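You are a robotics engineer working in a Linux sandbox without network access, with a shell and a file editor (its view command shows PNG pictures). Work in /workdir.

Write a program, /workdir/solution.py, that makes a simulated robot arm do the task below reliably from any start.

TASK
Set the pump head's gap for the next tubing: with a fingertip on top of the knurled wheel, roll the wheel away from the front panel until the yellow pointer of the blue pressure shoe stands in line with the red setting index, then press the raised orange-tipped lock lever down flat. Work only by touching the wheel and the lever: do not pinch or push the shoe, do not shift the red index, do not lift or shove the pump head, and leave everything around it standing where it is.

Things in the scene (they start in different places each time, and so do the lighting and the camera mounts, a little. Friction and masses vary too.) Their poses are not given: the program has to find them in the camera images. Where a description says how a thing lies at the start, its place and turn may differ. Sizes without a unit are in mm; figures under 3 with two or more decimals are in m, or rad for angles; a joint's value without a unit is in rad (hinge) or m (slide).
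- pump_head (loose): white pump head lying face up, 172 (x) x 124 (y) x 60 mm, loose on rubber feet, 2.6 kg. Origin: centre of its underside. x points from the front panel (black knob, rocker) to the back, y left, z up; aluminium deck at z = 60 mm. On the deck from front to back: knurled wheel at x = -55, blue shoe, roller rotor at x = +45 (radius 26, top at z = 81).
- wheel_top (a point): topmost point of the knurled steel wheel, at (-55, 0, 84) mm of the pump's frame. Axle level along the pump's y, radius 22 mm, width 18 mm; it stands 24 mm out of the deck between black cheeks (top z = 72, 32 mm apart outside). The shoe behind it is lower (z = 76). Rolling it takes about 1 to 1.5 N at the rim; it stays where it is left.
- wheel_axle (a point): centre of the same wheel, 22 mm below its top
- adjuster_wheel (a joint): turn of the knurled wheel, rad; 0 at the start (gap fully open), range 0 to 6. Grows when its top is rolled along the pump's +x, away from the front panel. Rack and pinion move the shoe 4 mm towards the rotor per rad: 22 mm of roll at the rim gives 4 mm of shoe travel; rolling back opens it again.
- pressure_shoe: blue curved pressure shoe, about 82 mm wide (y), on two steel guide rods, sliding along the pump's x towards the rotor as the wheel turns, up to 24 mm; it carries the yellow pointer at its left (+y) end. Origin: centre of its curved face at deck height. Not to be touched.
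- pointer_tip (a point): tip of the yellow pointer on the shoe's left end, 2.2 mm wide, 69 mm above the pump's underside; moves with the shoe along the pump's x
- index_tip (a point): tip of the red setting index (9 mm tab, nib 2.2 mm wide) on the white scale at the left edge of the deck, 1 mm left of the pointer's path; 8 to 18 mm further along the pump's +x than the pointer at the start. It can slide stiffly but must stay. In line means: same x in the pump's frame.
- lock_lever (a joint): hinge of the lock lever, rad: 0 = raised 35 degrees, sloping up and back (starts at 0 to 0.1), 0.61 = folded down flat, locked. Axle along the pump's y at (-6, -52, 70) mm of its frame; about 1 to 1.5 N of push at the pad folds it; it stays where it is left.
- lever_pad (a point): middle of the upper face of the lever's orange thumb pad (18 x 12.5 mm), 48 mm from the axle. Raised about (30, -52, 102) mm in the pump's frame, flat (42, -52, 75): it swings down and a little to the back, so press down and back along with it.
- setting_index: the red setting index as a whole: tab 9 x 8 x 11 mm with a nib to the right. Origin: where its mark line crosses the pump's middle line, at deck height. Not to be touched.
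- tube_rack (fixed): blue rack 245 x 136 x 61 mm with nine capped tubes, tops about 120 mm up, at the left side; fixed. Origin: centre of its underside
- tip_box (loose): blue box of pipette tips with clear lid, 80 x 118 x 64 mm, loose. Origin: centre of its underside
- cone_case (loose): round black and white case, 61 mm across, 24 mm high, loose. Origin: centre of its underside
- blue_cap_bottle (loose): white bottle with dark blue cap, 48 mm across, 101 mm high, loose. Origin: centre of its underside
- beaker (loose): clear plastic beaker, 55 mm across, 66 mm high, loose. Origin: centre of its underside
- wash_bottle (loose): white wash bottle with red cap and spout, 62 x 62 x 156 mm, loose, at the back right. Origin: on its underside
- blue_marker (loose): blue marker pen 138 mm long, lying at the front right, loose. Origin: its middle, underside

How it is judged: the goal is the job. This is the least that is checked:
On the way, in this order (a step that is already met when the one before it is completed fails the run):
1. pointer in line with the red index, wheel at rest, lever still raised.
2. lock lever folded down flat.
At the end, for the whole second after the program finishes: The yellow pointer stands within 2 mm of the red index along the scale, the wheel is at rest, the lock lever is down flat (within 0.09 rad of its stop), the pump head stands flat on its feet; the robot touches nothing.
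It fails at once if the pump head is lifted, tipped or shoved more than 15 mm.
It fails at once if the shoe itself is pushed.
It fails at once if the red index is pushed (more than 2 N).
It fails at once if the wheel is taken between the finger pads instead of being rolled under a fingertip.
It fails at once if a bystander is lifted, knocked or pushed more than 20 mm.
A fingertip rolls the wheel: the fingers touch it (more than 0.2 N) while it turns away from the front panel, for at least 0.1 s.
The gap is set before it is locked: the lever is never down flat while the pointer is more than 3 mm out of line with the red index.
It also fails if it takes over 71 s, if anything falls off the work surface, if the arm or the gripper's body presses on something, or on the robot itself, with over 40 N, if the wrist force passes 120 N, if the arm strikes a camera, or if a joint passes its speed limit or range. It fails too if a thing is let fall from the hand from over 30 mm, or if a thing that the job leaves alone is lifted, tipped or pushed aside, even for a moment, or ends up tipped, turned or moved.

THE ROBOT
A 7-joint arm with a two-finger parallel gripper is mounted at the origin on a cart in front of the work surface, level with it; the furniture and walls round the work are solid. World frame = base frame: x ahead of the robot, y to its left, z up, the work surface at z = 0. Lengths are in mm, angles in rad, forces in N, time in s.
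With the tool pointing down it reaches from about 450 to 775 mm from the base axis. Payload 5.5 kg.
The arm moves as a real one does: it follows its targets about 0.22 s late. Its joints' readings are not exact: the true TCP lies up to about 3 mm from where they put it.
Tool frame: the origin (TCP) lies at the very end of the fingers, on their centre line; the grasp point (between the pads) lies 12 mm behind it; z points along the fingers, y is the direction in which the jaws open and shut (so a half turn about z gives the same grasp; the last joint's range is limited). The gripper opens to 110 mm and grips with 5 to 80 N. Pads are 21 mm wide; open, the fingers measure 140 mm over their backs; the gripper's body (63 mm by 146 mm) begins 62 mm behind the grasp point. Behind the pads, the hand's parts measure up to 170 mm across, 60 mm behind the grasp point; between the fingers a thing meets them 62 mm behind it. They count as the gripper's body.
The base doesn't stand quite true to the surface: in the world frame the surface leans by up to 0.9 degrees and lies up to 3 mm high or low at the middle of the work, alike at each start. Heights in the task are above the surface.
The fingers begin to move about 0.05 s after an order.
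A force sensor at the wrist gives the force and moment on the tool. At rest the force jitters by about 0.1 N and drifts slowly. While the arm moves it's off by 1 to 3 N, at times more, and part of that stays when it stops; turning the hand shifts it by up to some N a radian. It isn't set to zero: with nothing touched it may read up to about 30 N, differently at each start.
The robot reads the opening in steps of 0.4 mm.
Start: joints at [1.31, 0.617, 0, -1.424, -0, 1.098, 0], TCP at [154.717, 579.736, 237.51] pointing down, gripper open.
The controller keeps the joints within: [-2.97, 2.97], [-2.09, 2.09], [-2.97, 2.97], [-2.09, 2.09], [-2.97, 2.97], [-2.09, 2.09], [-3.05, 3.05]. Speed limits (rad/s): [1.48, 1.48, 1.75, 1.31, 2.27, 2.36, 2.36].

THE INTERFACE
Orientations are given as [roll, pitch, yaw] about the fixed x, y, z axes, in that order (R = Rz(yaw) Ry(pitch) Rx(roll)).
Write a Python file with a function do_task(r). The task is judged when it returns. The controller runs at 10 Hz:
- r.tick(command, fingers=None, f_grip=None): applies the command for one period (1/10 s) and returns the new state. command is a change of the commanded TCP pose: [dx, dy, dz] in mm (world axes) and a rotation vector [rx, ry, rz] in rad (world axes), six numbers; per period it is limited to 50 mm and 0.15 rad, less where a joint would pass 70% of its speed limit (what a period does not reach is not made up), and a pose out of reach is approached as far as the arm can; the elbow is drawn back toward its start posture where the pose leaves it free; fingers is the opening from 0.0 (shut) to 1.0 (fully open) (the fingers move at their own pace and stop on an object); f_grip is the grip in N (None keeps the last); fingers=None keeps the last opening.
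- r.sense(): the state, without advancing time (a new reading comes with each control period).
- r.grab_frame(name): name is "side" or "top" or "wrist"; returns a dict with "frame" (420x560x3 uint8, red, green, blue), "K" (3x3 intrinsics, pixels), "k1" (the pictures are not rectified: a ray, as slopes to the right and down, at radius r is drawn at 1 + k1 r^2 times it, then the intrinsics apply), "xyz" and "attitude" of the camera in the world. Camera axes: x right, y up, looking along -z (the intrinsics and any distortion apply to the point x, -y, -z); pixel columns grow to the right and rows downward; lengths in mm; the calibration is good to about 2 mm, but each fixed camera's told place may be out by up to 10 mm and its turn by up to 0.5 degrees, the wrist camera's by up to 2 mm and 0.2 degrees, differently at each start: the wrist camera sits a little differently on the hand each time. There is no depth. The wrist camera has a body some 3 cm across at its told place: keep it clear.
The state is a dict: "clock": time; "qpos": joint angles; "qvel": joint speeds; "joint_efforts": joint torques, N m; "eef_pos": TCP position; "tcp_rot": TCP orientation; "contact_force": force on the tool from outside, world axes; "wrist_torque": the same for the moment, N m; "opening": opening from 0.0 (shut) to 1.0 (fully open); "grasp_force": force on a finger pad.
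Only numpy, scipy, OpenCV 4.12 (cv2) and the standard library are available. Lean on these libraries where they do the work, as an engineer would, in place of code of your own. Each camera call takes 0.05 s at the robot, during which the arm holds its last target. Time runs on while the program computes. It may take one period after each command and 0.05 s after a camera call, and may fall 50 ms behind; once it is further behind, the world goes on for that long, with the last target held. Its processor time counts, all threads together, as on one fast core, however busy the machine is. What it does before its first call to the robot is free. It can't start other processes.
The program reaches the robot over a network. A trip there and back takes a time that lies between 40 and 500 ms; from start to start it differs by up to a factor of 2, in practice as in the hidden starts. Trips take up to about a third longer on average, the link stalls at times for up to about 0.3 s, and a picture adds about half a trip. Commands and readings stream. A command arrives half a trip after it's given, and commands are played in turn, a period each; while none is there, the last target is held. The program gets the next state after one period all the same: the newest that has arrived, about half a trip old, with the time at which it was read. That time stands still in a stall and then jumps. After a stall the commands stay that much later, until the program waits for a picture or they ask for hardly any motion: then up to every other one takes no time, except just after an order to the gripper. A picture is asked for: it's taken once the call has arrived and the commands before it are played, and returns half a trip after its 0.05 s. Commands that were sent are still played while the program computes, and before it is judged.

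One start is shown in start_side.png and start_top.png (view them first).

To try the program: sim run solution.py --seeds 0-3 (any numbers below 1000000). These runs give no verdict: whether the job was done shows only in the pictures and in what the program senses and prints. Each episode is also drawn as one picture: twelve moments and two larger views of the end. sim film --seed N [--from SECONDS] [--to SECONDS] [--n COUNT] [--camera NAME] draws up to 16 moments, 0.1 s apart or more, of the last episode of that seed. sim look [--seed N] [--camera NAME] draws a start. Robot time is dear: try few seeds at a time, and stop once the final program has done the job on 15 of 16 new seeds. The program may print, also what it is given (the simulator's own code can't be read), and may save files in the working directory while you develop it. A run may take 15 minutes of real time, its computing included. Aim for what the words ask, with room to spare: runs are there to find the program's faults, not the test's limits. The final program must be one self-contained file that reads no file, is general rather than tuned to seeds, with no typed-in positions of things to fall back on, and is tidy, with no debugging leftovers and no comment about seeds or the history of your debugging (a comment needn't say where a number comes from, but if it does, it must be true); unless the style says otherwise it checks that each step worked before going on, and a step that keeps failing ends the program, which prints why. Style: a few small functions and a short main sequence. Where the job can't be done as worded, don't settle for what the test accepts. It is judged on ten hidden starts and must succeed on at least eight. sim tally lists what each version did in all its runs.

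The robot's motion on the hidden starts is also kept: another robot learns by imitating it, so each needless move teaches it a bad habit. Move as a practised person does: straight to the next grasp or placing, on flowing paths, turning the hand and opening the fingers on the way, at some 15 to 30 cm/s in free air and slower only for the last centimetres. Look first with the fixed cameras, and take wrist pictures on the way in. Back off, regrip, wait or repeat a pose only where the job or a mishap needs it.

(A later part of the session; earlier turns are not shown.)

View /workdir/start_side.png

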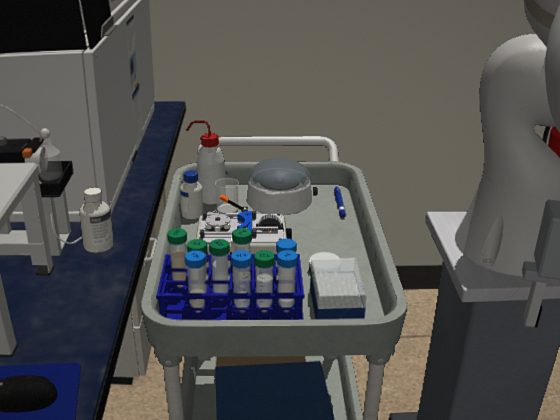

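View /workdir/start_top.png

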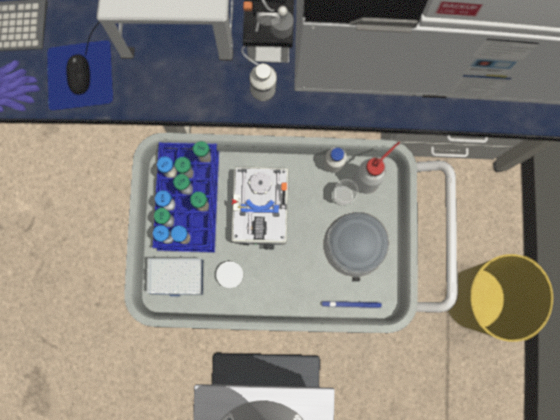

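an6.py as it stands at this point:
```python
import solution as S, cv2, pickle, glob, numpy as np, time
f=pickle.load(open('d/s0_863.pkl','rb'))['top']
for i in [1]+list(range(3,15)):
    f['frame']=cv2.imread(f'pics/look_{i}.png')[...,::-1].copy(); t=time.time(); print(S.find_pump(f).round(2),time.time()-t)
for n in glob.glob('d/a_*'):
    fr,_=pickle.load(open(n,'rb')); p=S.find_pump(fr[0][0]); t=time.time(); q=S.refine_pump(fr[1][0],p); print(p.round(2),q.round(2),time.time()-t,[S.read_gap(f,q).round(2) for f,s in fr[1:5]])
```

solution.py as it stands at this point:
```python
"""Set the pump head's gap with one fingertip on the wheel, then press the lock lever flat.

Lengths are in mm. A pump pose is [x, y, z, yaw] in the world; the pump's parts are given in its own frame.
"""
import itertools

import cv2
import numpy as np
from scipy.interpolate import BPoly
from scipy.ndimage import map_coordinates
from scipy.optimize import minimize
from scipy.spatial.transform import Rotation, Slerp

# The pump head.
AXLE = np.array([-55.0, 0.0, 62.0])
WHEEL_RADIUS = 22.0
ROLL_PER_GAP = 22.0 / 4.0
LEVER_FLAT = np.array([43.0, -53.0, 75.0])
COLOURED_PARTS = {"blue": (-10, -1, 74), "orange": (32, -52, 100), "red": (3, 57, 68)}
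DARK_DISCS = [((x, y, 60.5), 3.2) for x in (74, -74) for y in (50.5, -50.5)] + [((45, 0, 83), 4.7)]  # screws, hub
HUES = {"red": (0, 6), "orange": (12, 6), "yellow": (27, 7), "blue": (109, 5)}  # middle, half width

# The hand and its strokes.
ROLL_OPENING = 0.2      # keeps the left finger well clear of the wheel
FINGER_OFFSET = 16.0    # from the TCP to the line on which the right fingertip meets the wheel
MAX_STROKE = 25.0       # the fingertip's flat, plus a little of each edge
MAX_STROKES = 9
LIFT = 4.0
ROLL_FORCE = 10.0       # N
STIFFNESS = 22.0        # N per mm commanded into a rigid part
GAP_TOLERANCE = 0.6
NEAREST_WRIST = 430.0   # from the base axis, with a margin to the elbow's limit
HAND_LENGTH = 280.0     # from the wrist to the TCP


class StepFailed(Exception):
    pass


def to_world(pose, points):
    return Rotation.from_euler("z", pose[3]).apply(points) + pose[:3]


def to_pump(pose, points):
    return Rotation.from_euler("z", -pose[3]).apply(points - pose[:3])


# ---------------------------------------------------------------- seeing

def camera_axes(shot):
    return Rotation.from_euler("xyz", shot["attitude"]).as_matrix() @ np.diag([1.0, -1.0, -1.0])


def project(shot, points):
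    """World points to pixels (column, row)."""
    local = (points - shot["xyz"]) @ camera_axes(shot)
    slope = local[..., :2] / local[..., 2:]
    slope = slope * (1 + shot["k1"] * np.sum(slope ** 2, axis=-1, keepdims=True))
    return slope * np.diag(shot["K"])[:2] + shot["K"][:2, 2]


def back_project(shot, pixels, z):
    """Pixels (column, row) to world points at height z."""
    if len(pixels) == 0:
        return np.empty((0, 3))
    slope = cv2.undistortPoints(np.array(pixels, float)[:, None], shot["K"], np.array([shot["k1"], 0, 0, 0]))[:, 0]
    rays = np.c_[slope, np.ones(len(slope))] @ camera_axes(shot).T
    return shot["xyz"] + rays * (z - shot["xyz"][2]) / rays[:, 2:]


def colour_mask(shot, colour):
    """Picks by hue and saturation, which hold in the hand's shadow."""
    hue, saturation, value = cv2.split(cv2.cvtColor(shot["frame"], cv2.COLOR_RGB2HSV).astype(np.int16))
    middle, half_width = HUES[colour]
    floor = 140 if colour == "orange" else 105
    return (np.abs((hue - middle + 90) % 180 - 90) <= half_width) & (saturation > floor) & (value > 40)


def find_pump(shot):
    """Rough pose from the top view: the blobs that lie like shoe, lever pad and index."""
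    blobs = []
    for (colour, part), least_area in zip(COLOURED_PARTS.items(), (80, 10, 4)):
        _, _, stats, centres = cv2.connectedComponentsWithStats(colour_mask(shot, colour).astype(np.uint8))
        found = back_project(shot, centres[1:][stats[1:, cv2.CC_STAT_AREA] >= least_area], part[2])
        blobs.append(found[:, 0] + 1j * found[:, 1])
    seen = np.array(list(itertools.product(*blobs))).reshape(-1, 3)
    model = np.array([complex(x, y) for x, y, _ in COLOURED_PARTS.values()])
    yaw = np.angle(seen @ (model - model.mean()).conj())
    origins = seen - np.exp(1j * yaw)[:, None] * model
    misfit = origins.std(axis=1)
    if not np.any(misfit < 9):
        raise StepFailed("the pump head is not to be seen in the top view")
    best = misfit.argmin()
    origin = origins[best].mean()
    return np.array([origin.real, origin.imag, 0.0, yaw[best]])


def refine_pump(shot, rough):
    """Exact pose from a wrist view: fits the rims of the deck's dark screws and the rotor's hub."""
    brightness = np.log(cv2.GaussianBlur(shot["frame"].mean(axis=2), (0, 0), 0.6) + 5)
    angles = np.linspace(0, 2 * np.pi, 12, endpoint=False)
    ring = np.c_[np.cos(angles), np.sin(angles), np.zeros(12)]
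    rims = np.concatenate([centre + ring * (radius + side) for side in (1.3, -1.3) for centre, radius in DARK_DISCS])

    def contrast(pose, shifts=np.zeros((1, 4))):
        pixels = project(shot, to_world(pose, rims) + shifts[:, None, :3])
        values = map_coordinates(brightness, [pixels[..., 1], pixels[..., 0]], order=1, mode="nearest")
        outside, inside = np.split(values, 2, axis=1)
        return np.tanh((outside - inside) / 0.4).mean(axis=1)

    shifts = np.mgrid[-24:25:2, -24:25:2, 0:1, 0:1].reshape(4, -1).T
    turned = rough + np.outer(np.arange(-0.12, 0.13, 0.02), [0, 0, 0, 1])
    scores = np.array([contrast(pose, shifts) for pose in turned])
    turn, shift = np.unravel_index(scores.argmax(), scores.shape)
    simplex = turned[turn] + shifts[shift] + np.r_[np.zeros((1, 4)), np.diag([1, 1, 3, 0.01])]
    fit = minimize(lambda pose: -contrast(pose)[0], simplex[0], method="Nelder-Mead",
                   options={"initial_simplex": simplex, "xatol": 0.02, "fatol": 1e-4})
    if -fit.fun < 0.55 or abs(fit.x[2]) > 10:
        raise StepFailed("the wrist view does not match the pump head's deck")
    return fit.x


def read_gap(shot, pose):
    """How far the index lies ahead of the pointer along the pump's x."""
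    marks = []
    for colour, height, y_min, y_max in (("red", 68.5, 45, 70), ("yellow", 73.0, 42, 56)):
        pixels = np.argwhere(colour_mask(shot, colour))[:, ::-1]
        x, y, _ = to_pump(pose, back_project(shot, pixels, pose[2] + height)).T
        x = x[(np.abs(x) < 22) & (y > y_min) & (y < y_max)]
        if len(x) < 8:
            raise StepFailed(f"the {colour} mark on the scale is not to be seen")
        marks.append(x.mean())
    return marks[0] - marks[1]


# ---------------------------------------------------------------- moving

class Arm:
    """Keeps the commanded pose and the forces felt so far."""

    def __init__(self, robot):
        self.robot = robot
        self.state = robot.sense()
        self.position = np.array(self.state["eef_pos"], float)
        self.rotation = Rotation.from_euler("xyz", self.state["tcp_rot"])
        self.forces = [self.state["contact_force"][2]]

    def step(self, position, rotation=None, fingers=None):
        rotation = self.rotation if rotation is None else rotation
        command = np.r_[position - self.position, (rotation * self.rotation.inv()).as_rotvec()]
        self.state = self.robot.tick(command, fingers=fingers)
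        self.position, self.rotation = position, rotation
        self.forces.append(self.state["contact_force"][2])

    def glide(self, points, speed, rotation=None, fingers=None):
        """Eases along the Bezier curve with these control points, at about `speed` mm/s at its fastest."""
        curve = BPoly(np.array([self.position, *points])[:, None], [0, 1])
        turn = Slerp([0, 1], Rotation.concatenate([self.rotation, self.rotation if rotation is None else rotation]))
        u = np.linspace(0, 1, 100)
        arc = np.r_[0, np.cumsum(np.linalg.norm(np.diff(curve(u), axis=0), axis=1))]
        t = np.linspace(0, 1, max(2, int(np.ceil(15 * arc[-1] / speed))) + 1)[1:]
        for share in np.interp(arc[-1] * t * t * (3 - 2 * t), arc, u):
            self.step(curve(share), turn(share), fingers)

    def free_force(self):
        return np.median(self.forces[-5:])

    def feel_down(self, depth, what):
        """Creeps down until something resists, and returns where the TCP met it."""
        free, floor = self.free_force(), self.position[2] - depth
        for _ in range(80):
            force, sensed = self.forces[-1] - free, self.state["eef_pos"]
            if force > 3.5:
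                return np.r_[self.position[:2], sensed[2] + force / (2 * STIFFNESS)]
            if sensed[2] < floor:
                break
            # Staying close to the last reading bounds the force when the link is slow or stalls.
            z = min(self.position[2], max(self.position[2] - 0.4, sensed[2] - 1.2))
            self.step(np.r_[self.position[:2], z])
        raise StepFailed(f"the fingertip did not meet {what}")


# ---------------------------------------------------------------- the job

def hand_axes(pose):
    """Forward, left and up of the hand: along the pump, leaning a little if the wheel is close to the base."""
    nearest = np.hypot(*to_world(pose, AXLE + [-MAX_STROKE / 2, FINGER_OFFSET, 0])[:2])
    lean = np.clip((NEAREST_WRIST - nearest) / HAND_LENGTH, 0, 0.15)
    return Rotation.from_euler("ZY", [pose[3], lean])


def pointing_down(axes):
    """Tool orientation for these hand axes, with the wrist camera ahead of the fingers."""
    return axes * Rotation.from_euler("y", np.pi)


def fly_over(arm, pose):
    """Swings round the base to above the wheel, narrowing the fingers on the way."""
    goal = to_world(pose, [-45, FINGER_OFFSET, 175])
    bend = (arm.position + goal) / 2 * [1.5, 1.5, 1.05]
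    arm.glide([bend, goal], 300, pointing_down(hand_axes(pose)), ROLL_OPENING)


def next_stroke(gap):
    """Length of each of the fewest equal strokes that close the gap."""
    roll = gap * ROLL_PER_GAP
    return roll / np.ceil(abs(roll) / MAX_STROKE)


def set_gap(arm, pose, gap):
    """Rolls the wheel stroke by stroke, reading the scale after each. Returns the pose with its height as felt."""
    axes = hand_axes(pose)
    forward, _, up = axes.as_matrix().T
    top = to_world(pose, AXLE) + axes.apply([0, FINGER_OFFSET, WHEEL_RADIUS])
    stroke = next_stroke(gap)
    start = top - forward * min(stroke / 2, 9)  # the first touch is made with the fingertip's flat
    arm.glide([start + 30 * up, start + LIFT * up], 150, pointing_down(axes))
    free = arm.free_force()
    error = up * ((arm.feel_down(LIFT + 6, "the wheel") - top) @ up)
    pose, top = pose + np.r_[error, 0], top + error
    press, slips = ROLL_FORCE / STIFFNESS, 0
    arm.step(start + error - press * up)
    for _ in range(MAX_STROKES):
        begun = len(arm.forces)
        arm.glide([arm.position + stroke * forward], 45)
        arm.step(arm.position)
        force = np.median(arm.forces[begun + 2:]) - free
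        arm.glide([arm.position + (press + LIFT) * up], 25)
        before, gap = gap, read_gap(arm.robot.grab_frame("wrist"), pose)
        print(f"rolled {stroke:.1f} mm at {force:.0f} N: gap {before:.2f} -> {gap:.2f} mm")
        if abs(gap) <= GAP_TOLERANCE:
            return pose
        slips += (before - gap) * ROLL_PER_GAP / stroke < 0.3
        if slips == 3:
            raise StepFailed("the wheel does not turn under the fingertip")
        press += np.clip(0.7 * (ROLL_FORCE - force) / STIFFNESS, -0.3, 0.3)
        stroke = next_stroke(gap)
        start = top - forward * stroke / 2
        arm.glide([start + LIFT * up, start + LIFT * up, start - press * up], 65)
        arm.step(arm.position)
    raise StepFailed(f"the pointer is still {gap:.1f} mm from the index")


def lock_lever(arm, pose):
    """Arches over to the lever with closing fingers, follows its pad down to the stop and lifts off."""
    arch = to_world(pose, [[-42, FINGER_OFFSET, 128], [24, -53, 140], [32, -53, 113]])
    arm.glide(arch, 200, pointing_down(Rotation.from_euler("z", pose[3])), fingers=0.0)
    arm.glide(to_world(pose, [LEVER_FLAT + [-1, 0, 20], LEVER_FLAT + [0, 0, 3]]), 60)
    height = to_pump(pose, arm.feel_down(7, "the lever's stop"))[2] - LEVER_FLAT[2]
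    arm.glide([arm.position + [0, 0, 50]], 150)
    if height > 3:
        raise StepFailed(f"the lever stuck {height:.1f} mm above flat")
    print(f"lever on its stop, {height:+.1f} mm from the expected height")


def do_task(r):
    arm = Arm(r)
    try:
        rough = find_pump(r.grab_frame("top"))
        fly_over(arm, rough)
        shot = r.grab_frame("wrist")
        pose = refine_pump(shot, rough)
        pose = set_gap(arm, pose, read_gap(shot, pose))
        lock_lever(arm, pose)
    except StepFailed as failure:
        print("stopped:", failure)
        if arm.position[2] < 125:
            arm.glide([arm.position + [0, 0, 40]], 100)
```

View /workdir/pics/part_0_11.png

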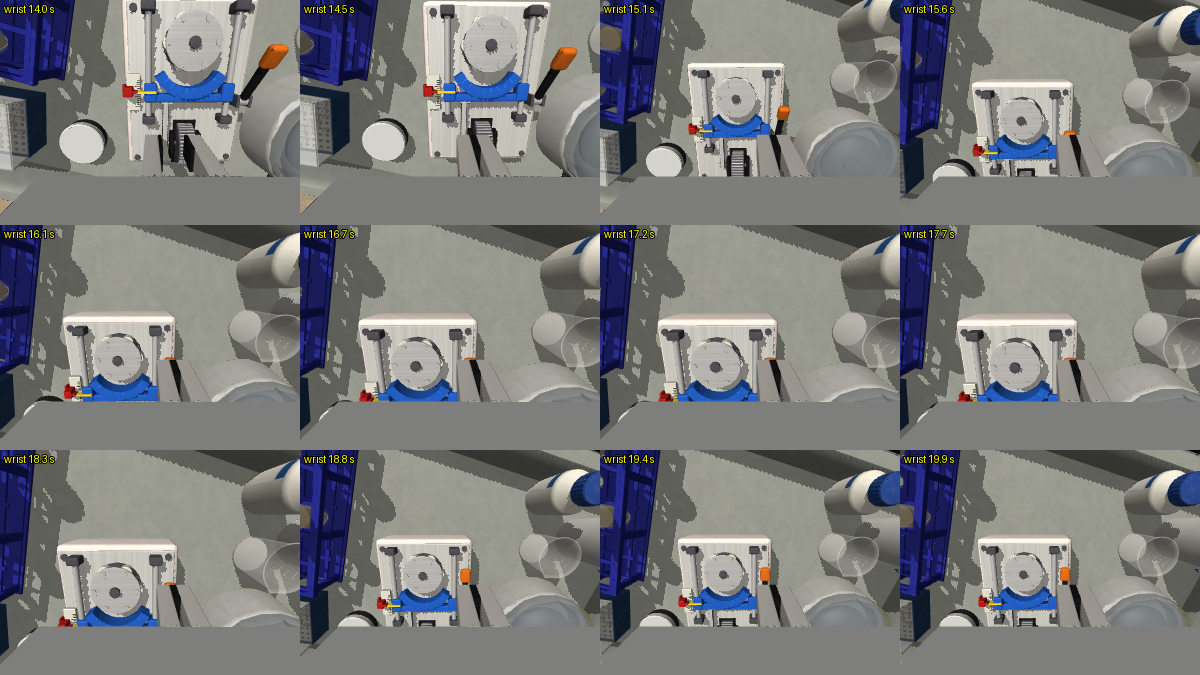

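```bash
cd /workdir; sed -i 's/LEVER_FLAT + \[0, 0, 3\]/LEVER_FLAT + [0, 0, 2]/; s/feel_down(7, "the lever/feel_down(6, "the lever/' solution.py
cp dbg.py dbg2.py; cat >> dbg2.py <<'E'
    A=Arm(r)
    for i in range(8): A.step(A.position)
    A=Arm(r); pose=_P['felt']; A.glide([to_world(pose,[-67,25,120])],200)
    for i in range(6): A.step(A.position)
    f=r.grab_frame('wrist'); print('overhead gap %.2f'%read_gap(f,pose))
    px=np.argwhere(colour_mask(f,'orange'))[:,::-1]; P=to_pump(pose,back_project(f,px,pose[2]+74)); P=P[(abs(P[:,0]-40)<25)&(abs(P[:,1]+55)<30)]
    print('pad at',P.mean(0).round(1),'pump moved',(_rp(f,_P['pose'])-_P['pose']).round(3))
    cv2.imwrite('/workdir/d/e_%.0f_%.0f.png'%tuple(pose[:2]),cv2.resize(f['frame'][20:280,170:470,::-1],None,fx=2.5,fy=2.5,interpolation=cv2.INTER_CUBIC))
E
cat solution.py dbg2.py > t.py; sim run t.py --seeds 3,7,13,20; python3 -c "
import cv2,glob,numpy as np
i=[cv2.imread(n) for n in sorted(glob.glob('d/e_*'))]; i+=[i[0]*0]*(4-len(i))
cv2.imwrite('d/m.png',np.vstack([np.hstack(i[:2]),np.hstack(i[2:4])]))"
```

View /workdir/d/m.png

```text
seed 3: ran (23.07 s, 0.2 s of it while the program computed)
  peaks (forces smoothed over 0.04 s; joint_speed as a share of its limit): {'wrist_N': 18.0, 'joint_speed': 0.41}
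  printed:
    rough [5.306e+02 3.670e+00 0.000e+00 3.400e-01] fine [5.2953e+02 1.3174e+01 1.8860e+00 3.3200e-01]
    rolled 19.8 mm at 13 N: gap 14.37 -> 10.92 mm
    rolled 20.0 mm at 10 N: gap 10.92 -> 7.28 mm
    rolled 20.0 mm at 11 N: gap 7.28 -> 3.86 mm
    rolled 21.2 mm at 10 N: gap 3.86 -> 0.23 mm
    felt dz -1.72 t 14.775
    lever on its stop, -0.5 mm from the expected height
    overhead gap 0.36
    pad at [ 41.4 -51.6  74. ] pump moved [-0.423 -1.083 -1.72   0.005]
seed 7: ran (20.19 s, 0.26 s of it while the program computed)
  peaks (forces smoothed over 0.04 s; joint_speed as a share of its limit): {'wrist_N': 16.39, 'joint_speed': 0.32}
  printed:
    rough [ 5.6119e+02  4.0570e+01  0.0000e+00 -2.0000e-02] fine [ 5.60313e+02  4.33110e+01  1.15900e+00 -7.30000e-02]
    rolled 21.9 mm at 12 N: gap 7.95 -> 4.02 mm
    rolled 22.1 mm at 10 N: gap 4.02 -> 0.10 mm
    felt dz -0.42 t 10.8417
    lever on its stop, -0.9 mm from the expected height
    overhead gap 0.26
    pad at [ 41.8 -51.1  74. ] pump moved [-0.38  -0.757 -1.228  0.005]
seed 13: ran (22.12 s, 0.23 s of it while the program computed)
  peaks (forces smoothed over 0.04 s; joint_speed as a share of its limit): {'wrist_N': 21.68, 'joint_speed': 0.4}
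  printed:
    rough [ 5.660e+02 -2.106e+01  0.000e+00  1.200e-01] fine [ 5.58038e+02 -2.50180e+01  9.33000e-01  1.01000e-01]
    rolled 22.5 mm at 12 N: gap 12.28 -> 8.30 mm
    rolled 22.8 mm at 10 N: gap 8.30 -> 4.40 mm
    rolled 24.2 mm at 11 N: gap 4.40 -> 0.00 mm
    felt dz -1.15 t 13.675
    lever on its stop, -0.7 mm from the expected height
    overhead gap 0.49
    pad at [ 41.2 -52.   74. ] pump moved [-1.028 -0.927 -1.043  0.004]
seed 20: stopped at 19.32 s: the program stopped with an error, or used up its computing time (19.32 s, 0.11 s of it while the program computed)
  peaks (forces smoothed over 0.04 s; joint_speed as a share of its limit): {'wrist_N': 17.46, 'joint_speed': 0.37}
  printed:
    Traceback (most recent call last):
      File "/workdir/t.py", line 292, in do_task
        print('pad at',P.mean(0).round(1),'pump moved',(_rp(f,_P['pose'])-_P['pose']).round(3))
                                                        ~~~^^^^^^^^^^^^^^
      File "/workdir/t.py", line 119, in refine_pump
        raise StepFailed("the wrist view does not match the pump head's deck")
    program.StepFailed: the wrist view does not match the pump head's deck
    rough [ 5.677e+02 -3.520e+01  0.000e+00 -2.000e-02] fine [ 5.70639e+02 -2.33060e+01  1.39000e+00 -5.80000e-02]
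    rolled 17.8 mm at 12 N: gap 9.71 -> 6.49 mm
    rolled 17.8 mm at 10 N: gap 6.49 -> 3.47 mm
    rolled 19.1 mm at 10 N: gap 3.47 -> 0.17 mm
    felt dz -1.54 t 12.3417
    lever on its stop, -0.9 mm from the expected height
    overhead gap 0.14
seed 3 drawn, picture: /workdir/pics/film_13_3.png
seed 7 drawn, picture: /workdir/pics/film_13_7.png
seed 13 drawn, picture: /workdir/pics/film_13_13.png
seed 20 drawn, picture: /workdir/pics/film_13_20.png
4 run
```

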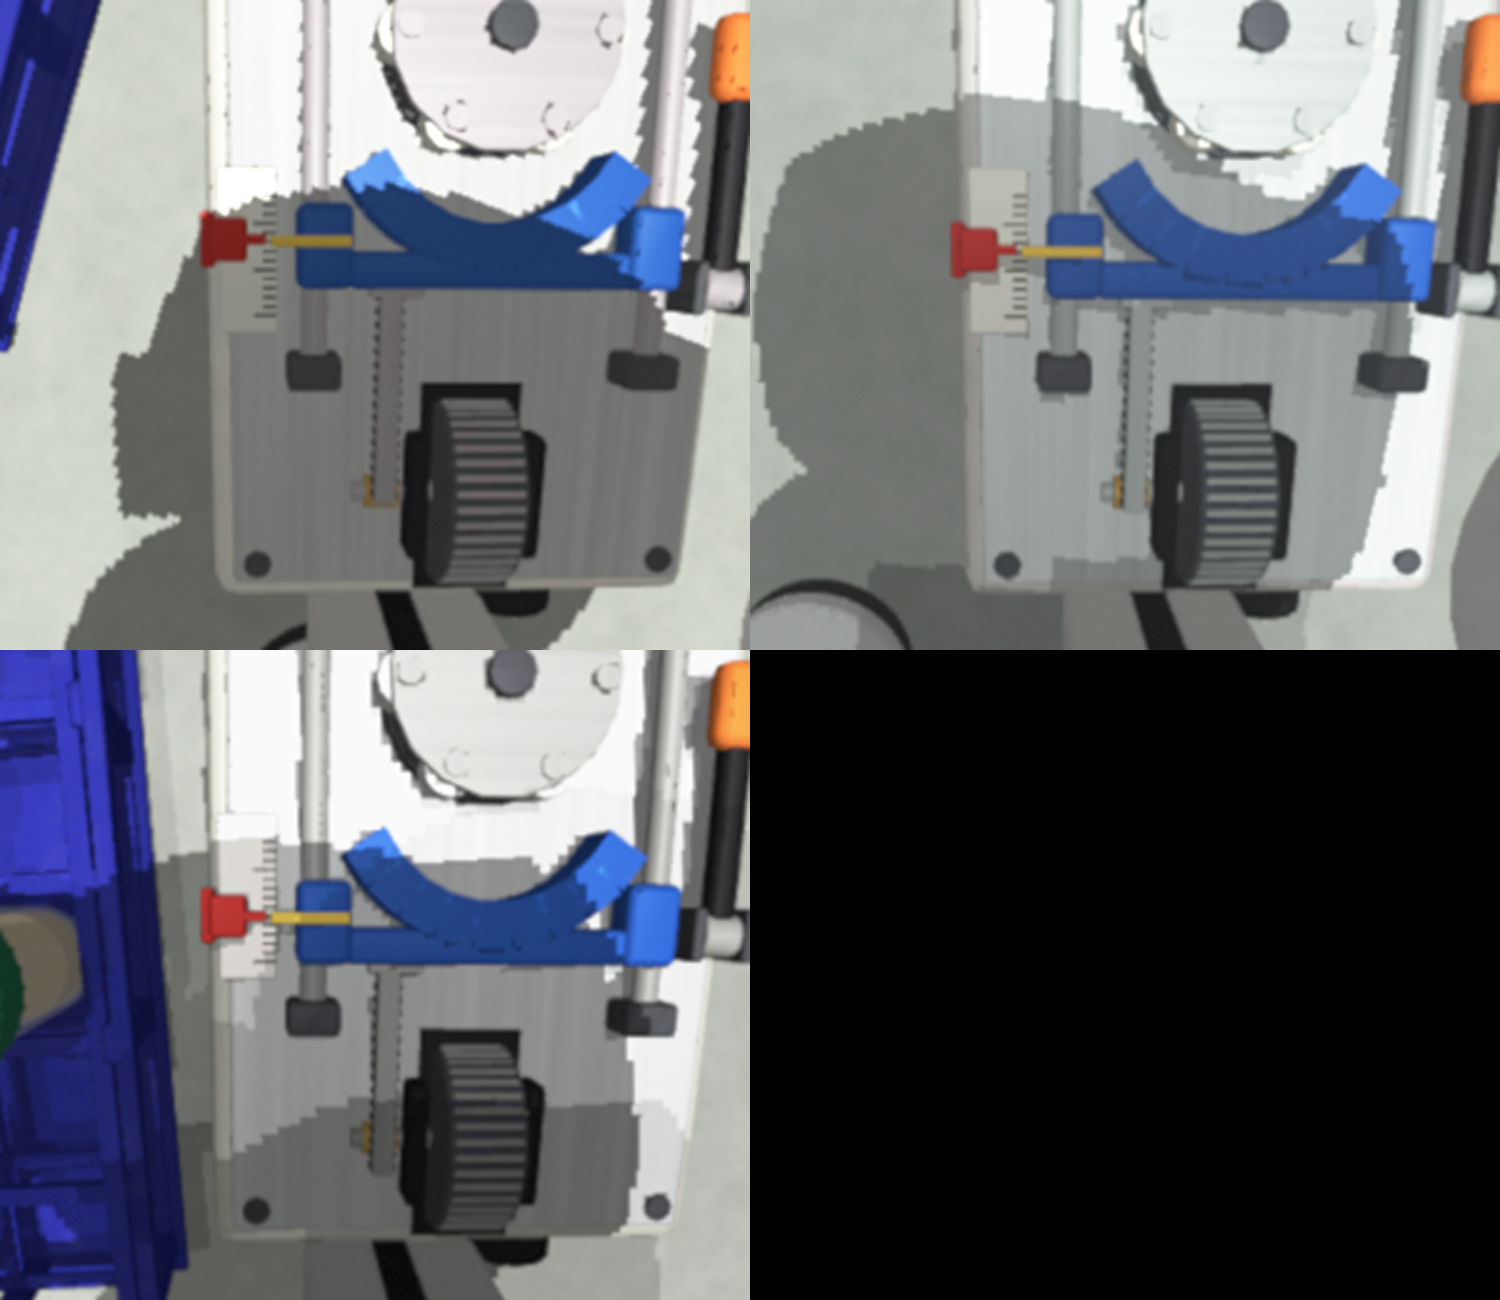

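```bash
cd /workdir; sed -i 's/np.mgrid\[-24:25:2, -24:25:2/np.mgrid[-28:29:2, -28:29:2/' solution.py; for s in $(seq 100 159); do sim look --seed $s --camera top; done | awk '{print $2}' > d/looks.txt
cat > an8.py <<'E'
import solution as S, cv2, pickle, glob, numpy as np
np.set_printoptions(precision=2,suppress=True,linewidth=150)
f=pickle.load(open('d/s0_863.pkl','rb'))['top']; P=[];ims=[]
for n in open('d/looks.txt').read().split():
    im=cv2.imread(n); f['frame']=im[...,::-1].copy()
    try: p=S.find_pump(f)
    except Exception as e: print(n,e); continue
    P.append(p); c=S.project(f,S.to_world(p,np.array([[86,62,60],[86,-62,60],[-86,-62,60],[-86,62,60.]])))
    cv2.polylines(im,[c.round().astype(np.int32)],True,(0,255,0)); ims.append(im[130:290,200:400])
P=np.array(P);print(len(P),P.min(0),P.max(0))
ims+=[ims[0]*0]*(60-len(ims)); cv2.imwrite('d/m.png',np.vstack([np.hstack(ims[i*10:i*10+10]) for i in range(6)]))
rng=np.random.default_rng(0)
for n in glob.glob('d/c_*'):
    fr,log,Q,s0=pickle.load(open(n,'rb')); E=[]
    for k in range(25):
        try: E.append(S.refine_pump(fr[1][0],Q['pose']+rng.uniform(-1,1,4)*[25,25,3,.1])-Q['pose'])
        except S.StepFailed: print('fail')
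    print(n,np.abs(E).max(0)*[1,1,1,57])
E
python3 an8.py
```

View /workdir/d/m.png

```text
60 [480.25 -32.46   0.    -0.38] [603.51  64.08   0.     0.42]
d/c_562_-6.pkl [0.01 0.01 0.02 0.01]
d/c_560_43.pkl [0.01 0.01 0.03 0.01]
d/c_530_13.pkl [0.08 0.07 0.25 0.05]
d/c_558_-25.pkl [0.15 0.04 0.21 0.04]
d/c_571_-23.pkl [0.01 0.01 0.04 0.01]
d/c_488_-25.pkl [0.03 0.07 0.11 0.02]
```

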